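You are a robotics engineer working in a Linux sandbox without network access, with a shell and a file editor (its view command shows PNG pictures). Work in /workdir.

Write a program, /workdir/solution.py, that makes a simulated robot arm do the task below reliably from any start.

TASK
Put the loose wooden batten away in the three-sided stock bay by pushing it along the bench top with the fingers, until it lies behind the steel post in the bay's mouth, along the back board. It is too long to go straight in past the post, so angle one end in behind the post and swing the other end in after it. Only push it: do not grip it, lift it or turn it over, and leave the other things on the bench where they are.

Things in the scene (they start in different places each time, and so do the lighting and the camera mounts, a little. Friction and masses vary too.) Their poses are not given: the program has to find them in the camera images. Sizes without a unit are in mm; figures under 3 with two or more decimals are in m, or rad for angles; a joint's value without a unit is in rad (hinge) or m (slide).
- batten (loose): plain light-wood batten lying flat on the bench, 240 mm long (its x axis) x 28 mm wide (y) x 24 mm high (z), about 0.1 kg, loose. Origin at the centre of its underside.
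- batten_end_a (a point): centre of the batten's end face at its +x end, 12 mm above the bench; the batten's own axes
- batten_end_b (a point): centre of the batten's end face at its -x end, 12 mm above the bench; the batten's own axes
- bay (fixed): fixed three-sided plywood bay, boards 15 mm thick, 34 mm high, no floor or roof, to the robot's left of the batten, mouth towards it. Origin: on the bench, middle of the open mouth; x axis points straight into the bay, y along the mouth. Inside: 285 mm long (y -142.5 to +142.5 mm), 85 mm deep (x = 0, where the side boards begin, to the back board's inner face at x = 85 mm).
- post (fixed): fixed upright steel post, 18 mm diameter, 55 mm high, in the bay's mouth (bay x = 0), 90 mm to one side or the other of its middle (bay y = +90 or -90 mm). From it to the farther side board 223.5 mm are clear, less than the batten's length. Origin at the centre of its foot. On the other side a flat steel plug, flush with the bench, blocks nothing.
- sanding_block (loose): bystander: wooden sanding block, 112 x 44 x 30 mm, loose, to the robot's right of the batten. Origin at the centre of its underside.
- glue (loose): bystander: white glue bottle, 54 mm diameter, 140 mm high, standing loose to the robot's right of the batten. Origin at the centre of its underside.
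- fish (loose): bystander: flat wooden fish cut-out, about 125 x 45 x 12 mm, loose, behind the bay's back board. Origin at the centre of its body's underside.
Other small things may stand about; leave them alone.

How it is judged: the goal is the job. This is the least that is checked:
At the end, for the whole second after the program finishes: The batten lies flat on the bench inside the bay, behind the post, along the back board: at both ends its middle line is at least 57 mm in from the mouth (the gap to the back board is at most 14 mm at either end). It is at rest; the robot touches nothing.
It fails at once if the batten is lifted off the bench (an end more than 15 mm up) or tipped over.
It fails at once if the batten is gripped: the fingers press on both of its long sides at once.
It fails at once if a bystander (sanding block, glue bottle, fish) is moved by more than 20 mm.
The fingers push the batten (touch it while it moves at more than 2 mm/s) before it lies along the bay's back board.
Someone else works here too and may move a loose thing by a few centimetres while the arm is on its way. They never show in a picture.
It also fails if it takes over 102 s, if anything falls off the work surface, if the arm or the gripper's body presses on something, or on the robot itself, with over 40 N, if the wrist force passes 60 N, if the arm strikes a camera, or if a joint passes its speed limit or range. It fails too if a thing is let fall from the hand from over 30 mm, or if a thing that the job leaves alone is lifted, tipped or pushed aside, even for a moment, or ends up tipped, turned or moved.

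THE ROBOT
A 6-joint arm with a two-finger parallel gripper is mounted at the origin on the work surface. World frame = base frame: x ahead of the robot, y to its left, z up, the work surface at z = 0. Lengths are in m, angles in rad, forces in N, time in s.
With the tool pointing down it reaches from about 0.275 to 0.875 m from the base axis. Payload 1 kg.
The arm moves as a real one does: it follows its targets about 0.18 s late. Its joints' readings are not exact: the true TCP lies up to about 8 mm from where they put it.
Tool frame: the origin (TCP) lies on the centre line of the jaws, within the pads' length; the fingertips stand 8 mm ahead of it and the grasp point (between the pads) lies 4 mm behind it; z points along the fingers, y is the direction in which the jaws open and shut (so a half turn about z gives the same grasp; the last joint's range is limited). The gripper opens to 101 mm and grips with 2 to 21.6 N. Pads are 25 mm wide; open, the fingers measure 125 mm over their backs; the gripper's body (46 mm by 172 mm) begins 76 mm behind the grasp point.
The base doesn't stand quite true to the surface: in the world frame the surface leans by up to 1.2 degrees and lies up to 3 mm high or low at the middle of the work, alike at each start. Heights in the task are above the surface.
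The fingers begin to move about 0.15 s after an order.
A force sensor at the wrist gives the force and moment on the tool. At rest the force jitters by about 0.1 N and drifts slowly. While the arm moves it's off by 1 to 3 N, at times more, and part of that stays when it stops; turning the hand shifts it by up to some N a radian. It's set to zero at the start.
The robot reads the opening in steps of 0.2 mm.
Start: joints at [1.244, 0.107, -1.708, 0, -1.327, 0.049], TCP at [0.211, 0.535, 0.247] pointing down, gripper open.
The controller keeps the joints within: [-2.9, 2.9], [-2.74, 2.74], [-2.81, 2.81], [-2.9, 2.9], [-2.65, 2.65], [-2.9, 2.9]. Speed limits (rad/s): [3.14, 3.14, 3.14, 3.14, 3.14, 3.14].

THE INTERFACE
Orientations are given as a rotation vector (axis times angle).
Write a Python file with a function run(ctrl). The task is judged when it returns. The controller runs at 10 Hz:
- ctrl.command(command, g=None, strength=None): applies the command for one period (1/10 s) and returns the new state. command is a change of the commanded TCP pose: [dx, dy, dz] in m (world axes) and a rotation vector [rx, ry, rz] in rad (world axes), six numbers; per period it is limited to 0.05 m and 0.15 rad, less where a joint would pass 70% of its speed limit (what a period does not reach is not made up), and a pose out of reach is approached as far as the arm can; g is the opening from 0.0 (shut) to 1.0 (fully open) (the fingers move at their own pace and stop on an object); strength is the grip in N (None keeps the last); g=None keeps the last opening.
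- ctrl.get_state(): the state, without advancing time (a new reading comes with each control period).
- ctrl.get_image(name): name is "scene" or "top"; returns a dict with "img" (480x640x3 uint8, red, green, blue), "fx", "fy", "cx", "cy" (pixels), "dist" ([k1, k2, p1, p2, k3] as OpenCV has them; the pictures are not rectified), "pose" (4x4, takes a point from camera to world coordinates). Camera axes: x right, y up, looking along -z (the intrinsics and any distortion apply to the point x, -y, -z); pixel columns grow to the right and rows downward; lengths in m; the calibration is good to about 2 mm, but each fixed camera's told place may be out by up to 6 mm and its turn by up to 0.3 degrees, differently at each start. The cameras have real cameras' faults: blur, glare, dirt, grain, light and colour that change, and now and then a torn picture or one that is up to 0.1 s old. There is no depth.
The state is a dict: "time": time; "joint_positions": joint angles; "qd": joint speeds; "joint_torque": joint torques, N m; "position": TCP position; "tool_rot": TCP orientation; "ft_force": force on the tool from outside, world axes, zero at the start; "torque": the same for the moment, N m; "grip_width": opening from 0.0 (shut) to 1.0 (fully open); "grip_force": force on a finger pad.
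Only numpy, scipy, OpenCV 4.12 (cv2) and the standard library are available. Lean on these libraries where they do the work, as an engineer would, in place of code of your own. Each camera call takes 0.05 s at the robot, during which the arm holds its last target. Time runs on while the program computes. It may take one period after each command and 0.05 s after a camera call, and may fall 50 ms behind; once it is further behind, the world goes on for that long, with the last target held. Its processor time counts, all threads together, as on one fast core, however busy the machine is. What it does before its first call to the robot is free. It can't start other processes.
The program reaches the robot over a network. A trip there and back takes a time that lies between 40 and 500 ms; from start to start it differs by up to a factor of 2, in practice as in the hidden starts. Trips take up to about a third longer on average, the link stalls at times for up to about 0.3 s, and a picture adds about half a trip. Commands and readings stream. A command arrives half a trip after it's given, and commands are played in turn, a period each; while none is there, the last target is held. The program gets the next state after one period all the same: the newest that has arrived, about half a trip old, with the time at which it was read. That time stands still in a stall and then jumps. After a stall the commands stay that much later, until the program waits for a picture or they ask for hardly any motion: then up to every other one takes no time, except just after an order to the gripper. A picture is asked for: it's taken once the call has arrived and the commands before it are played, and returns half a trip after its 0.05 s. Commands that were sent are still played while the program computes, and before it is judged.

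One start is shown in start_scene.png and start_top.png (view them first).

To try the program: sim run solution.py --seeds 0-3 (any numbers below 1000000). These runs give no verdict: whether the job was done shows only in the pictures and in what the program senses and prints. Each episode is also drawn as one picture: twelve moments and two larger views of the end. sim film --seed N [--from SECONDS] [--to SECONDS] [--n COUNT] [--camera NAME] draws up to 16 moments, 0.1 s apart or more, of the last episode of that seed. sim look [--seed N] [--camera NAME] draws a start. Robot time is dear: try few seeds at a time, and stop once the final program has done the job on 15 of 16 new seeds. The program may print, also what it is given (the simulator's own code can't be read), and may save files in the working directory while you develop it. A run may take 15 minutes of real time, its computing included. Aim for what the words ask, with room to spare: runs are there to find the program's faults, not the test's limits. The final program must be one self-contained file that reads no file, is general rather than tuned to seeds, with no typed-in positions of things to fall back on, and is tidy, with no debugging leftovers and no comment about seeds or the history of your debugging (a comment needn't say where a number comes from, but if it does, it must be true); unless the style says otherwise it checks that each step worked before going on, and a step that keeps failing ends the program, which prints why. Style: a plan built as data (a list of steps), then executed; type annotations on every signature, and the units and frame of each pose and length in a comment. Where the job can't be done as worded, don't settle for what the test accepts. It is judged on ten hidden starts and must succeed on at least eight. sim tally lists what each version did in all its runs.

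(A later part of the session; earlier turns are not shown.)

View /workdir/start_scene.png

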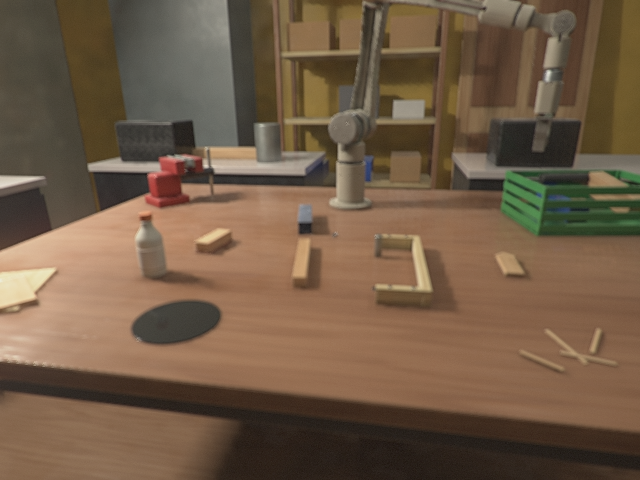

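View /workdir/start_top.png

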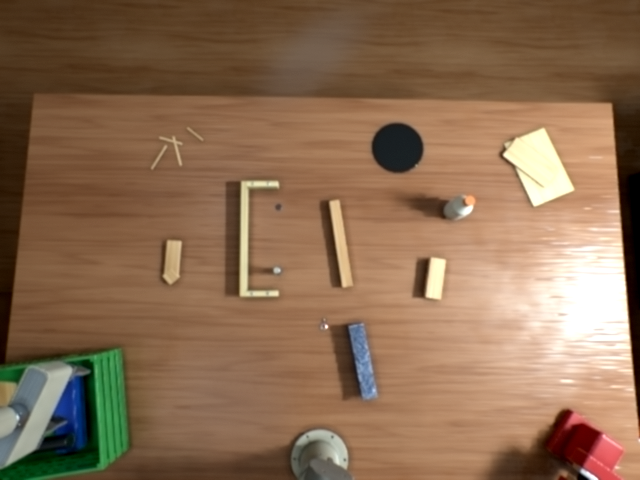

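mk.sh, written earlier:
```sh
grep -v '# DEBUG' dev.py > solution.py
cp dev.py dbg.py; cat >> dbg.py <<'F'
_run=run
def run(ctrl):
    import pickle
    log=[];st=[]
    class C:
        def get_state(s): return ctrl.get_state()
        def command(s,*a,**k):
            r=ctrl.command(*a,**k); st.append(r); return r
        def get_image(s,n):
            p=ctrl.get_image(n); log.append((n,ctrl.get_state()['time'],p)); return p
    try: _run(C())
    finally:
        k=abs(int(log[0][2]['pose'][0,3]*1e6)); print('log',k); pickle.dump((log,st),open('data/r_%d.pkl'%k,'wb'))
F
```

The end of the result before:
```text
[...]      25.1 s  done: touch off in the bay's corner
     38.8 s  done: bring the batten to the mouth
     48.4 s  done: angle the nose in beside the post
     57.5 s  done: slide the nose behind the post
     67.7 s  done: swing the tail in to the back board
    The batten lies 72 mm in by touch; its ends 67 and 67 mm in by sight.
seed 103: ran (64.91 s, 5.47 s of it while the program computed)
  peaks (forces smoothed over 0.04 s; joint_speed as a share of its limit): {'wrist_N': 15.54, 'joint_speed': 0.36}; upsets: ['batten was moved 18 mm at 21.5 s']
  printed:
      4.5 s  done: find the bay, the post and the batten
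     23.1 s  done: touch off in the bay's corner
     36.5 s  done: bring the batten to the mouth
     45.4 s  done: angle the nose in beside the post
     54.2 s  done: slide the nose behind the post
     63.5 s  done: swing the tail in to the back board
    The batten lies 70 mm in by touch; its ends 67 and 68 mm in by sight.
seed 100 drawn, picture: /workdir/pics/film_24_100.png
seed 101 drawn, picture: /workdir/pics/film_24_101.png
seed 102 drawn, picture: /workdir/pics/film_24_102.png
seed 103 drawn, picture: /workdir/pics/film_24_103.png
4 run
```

```bash
cd /workdir; for r in 104-107 108-111 112-115; do sim run solution.py --seeds $r > out.txt; grep -v -e 'done:' -e printed -e drawn out.txt; grep -q -e 'Gave up' -e Traceback out.txt && break; done
python3 - <<'E'
import cv2,glob,numpy as np
o=[]
for s in range(100,116):
    f=glob.glob(f'pics/film_*_{s}.png')
    v=cv2.imread(f[0])[790:1080,110:510] if f else np.zeros((290,400,3),np.uint8)
    v=cv2.resize(v,None,fx=1.25,fy=1.25,interpolation=cv2.INTER_CUBIC); cv2.putText(v,str(s),(200,25),0,.7,(255,255,255),2); o.append(v)
cv2.imwrite('m.png',np.vstack([np.hstack(o[i:i+4]) for i in range(0,16,4)]))
E
```

View /workdir/m.png

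```text
seed 104: ran (67.69 s, 5.28 s of it while the program computed)
  peaks (forces smoothed over 0.04 s; joint_speed as a share of its limit): {'wrist_N': 13.78, 'joint_speed': 0.37}
    The batten lies 70 mm in by touch; its ends 67 and 67 mm in by sight.
seed 105: ran (67.45 s, 5.19 s of it while the program computed)
  peaks (forces smoothed over 0.04 s; joint_speed as a share of its limit): {'wrist_N': 14.4, 'joint_speed': 0.37}; upsets: ['batten was moved 29 mm at 22.4 s']
    The batten lies 71 mm in by touch; its ends 66 and 66 mm in by sight.
seed 106: ran (68.43 s, 5.09 s of it while the program computed)
  peaks (forces smoothed over 0.04 s; joint_speed as a share of its limit): {'wrist_N': 15.95, 'joint_speed': 0.34}
    The batten lies 70 mm in by touch; its ends 66 and 67 mm in by sight.
seed 107: ran (67.31 s, 5.25 s of it while the program computed)
  peaks (forces smoothed over 0.04 s; joint_speed as a share of its limit): {'wrist_N': 12.34, 'joint_speed': 0.34}
    The batten lies 70 mm in by touch; its ends 67 and 67 mm in by sight.
4 run
seed 108: ran (72.78 s, 5.28 s of it while the program computed)
  peaks (forces smoothed over 0.04 s; joint_speed as a share of its limit): {'wrist_N': 13.69, 'joint_speed': 0.36}; upsets: ['batten was moved 27 mm at 24.5 s']
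    The batten lies 72 mm in by touch; its ends 67 and 67 mm in by sight.
seed 109: ran (67.11 s, 5.28 s of it while the program computed)
  peaks (forces smoothed over 0.04 s; joint_speed as a share of its limit): {'wrist_N': 10.53, 'joint_speed': 0.29}
    The batten lies 72 mm in by touch; its ends 66 and 66 mm in by sight.
seed 110: ran (68.43 s, 5.31 s of it while the program computed)
  peaks (forces smoothed over 0.04 s; joint_speed as a share of its limit): {'wrist_N': 15.35, 'joint_speed': 0.34}
    The batten lies 70 mm in by touch; its ends 68 and 69 mm in by sight.
seed 111: ran (65.81 s, 5.24 s of it while the program computed)
  peaks (forces smoothed over 0.04 s; joint_speed as a share of its limit): {'wrist_N': 11.67, 'joint_speed': 0.28}
    The batten lies 72 mm in by touch; its ends 67 and 66 mm in by sight.
4 run
seed 112: ran (63.73 s, 5.23 s of it while the program computed)
  peaks (forces smoothed over 0.04 s; joint_speed as a share of its limit): {'wrist_N': 11.82, 'joint_speed': 0.43}
    The batten lies 70 mm in by touch; its ends 66 and 66 mm in by sight.
seed 113: ran (64.5 s, 5.22 s of it while the program computed)
  peaks (forces smoothed over 0.04 s; joint_speed as a share of its limit): {'wrist_N': 12.14, 'joint_speed': 0.28}
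    The batten lies 72 mm in by touch; its ends 67 and 66 mm in by sight.
seed 114: ran (70.98 s, 5.21 s of it while the program computed)
  peaks (forces smoothed over 0.04 s; joint_speed as a share of its limit): {'wrist_N': 15.22, 'joint_speed': 0.29}
    The batten lies 72 mm in by touch; its ends 67 and 67 mm in by sight.
seed 115: ran (64.98 s, 5.19 s of it while the program computed)
  peaks (forces smoothed over 0.04 s; joint_speed as a share of its limit): {'wrist_N': 8.74, 'joint_speed': 0.3}
    The batten lies 72 mm in by touch; its ends 67 and 66 mm in by sight.
4 run
```

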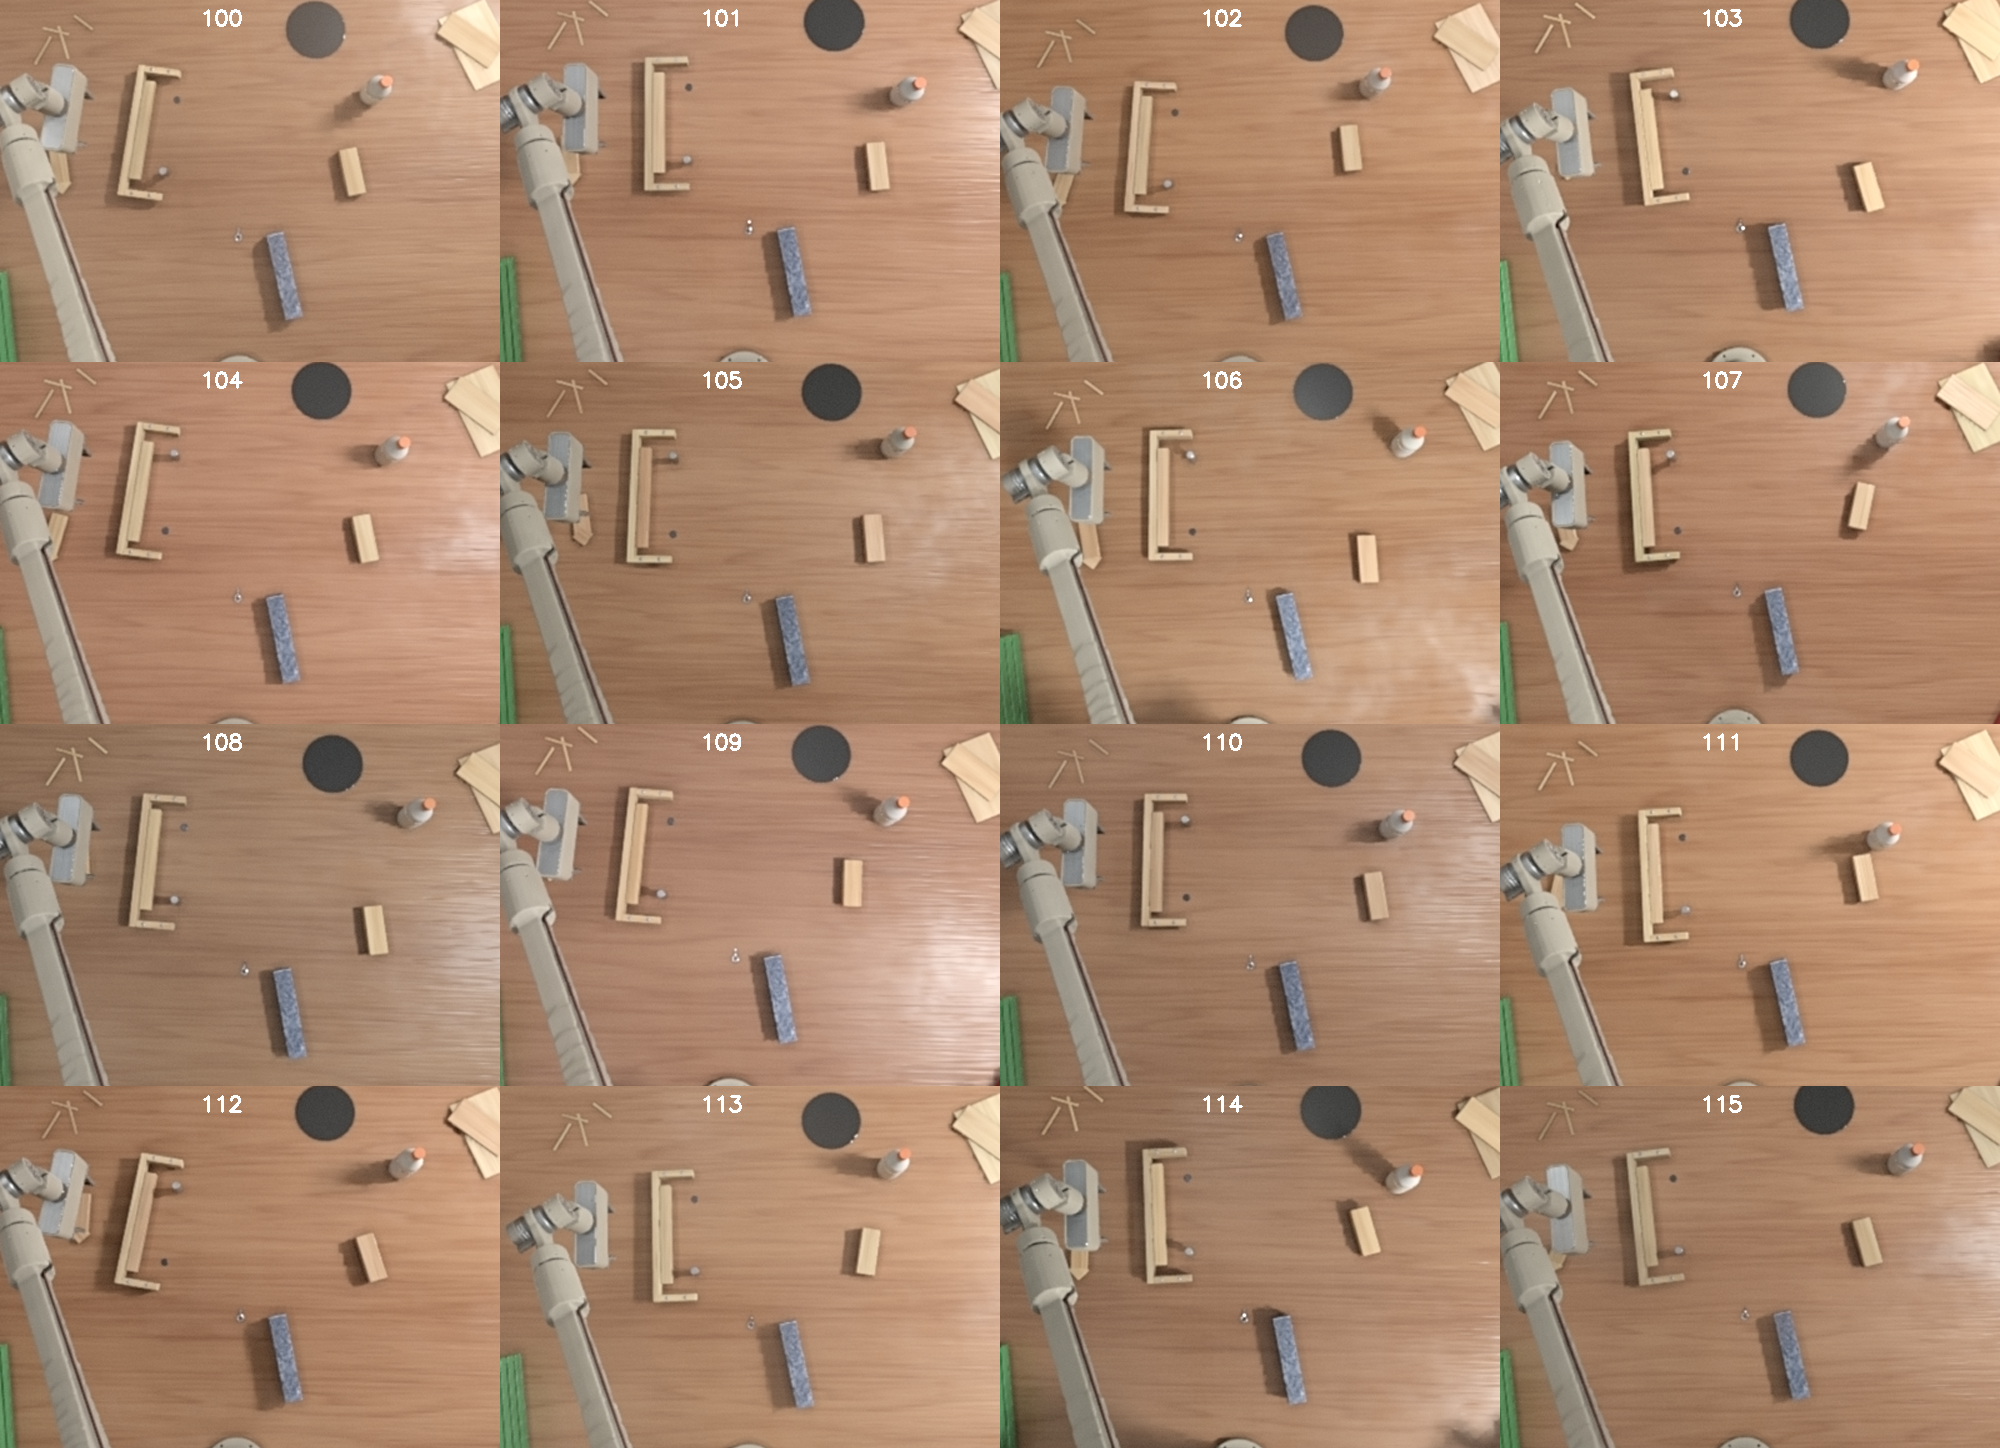

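```bash
cd /workdir; python3 - <<'E'
import cv2,glob,numpy as np
o=[]
for s in range(100,116):
    v=cv2.imread(glob.glob(f'pics/film_*_{s}.png')[0]); a=v[60:200,:300]; b=v[510:650,900:]
    d=cv2.absdiff(a,b).max(2); w=(a*.6).astype(np.uint8); w[d>25]=(0,255,255)
    o.append(cv2.resize(w,None,fx=1.65,fy=1.65))
cv2.imwrite('m.png',np.vstack([np.hstack(o[i:i+4]) for i in range(0,16,4)]))
E
sim tally; grep -n -i -E 'debug|seed|pickle|open\(' solution.py; mkdir -p scratch; mv head.py tail.py dev.py dbg.py late.py probe*.py t?.py mk.sh out.txt z.png data scratch/
```

View /workdir/m.png

```text
version 1, probe.py: 2 runs, on seeds 0-1; peak wrist force 0 N, highest fall 0 mm, largest shift of a thing to be left alone 0 mm
version 2, probe.py: 10 runs, on seeds 2-11; peak wrist force 0 N, highest fall 0 mm, largest shift of a thing to be left alone 0 mm
version 3, probe2.py: 1 runs, on seeds 0; peak wrist force 15 N, highest fall 0 mm, largest shift of a thing to be left alone 0 mm
version 4, dbg.py: 2 runs, on seeds 0-1; peak wrist force 15 N, highest fall 0 mm, largest shift of a thing to be left alone 0 mm
version 5, dbg.py: 4 runs, on seeds 4-5,9,11; peak wrist force 16 N, highest fall 0 mm, largest shift of a thing to be left alone 0 mm
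version 6, late.py: 1 runs, on seeds 9; peak wrist force 14 N, highest fall 0 mm, largest shift of a thing to be left alone 0 mm
version 7, solution.py as it stands: 16 runs, on seeds 100-115; peak wrist force 16 N, highest fall 0 mm, largest shift of a thing to be left alone 0 mm
```

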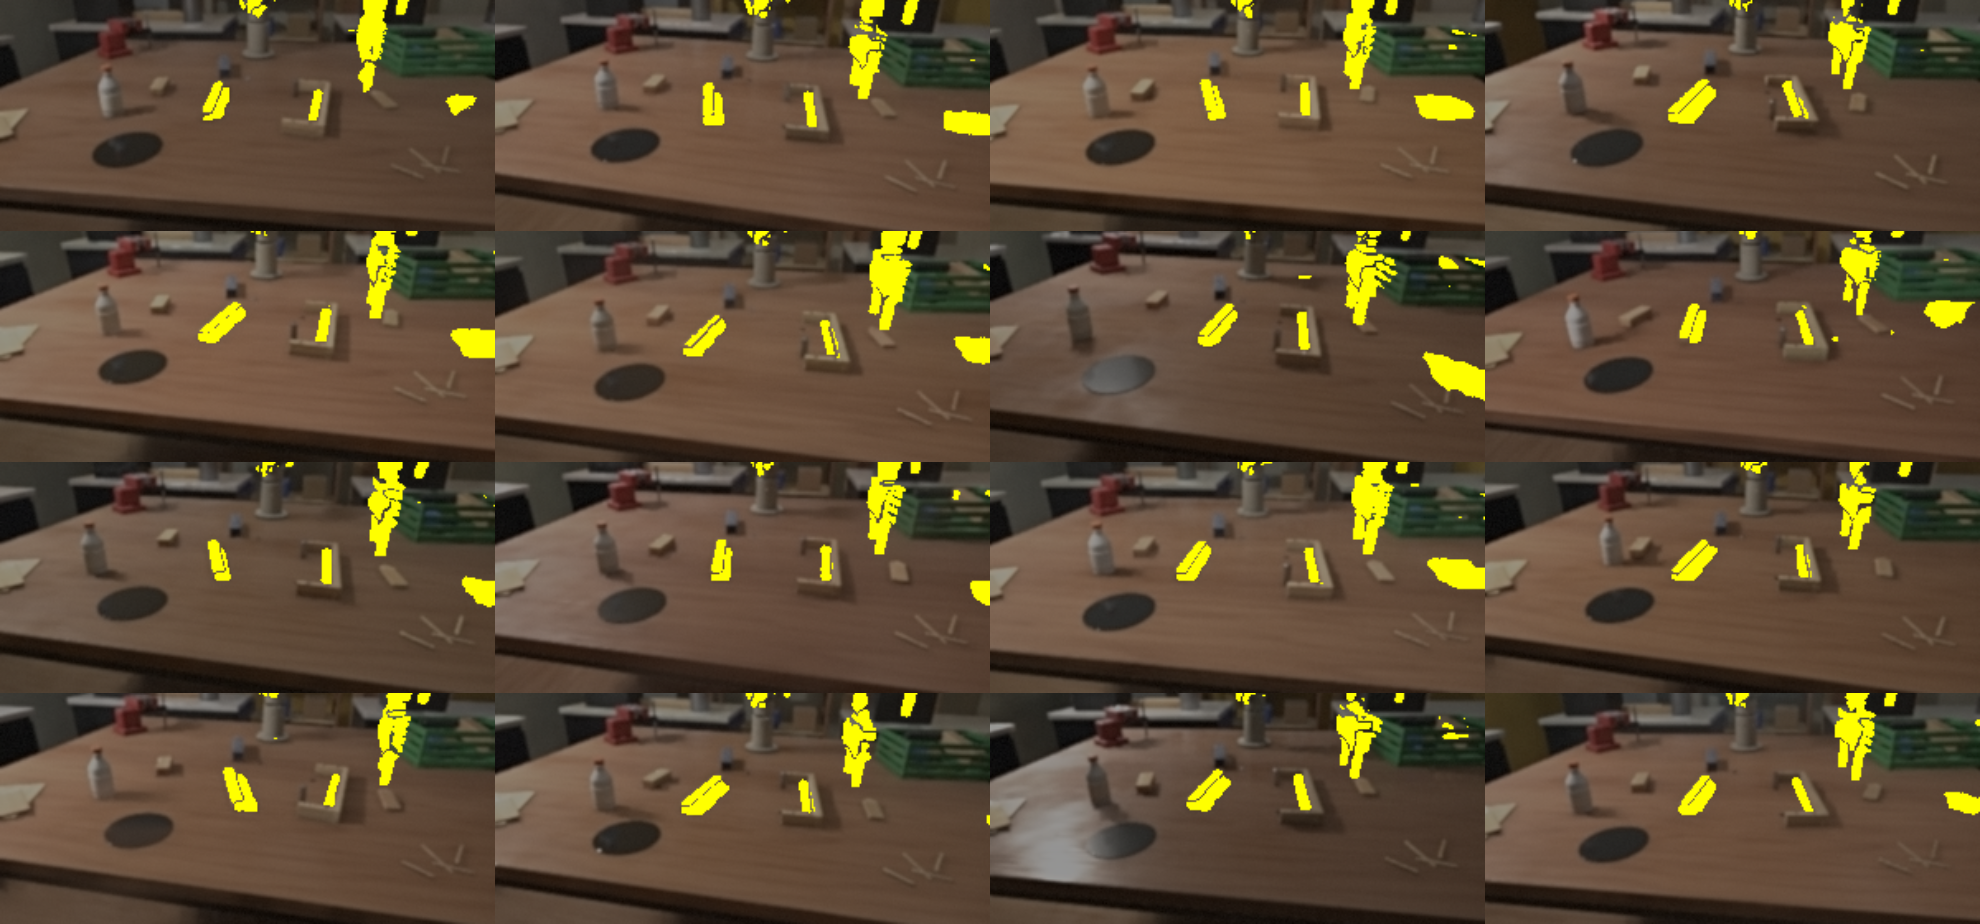

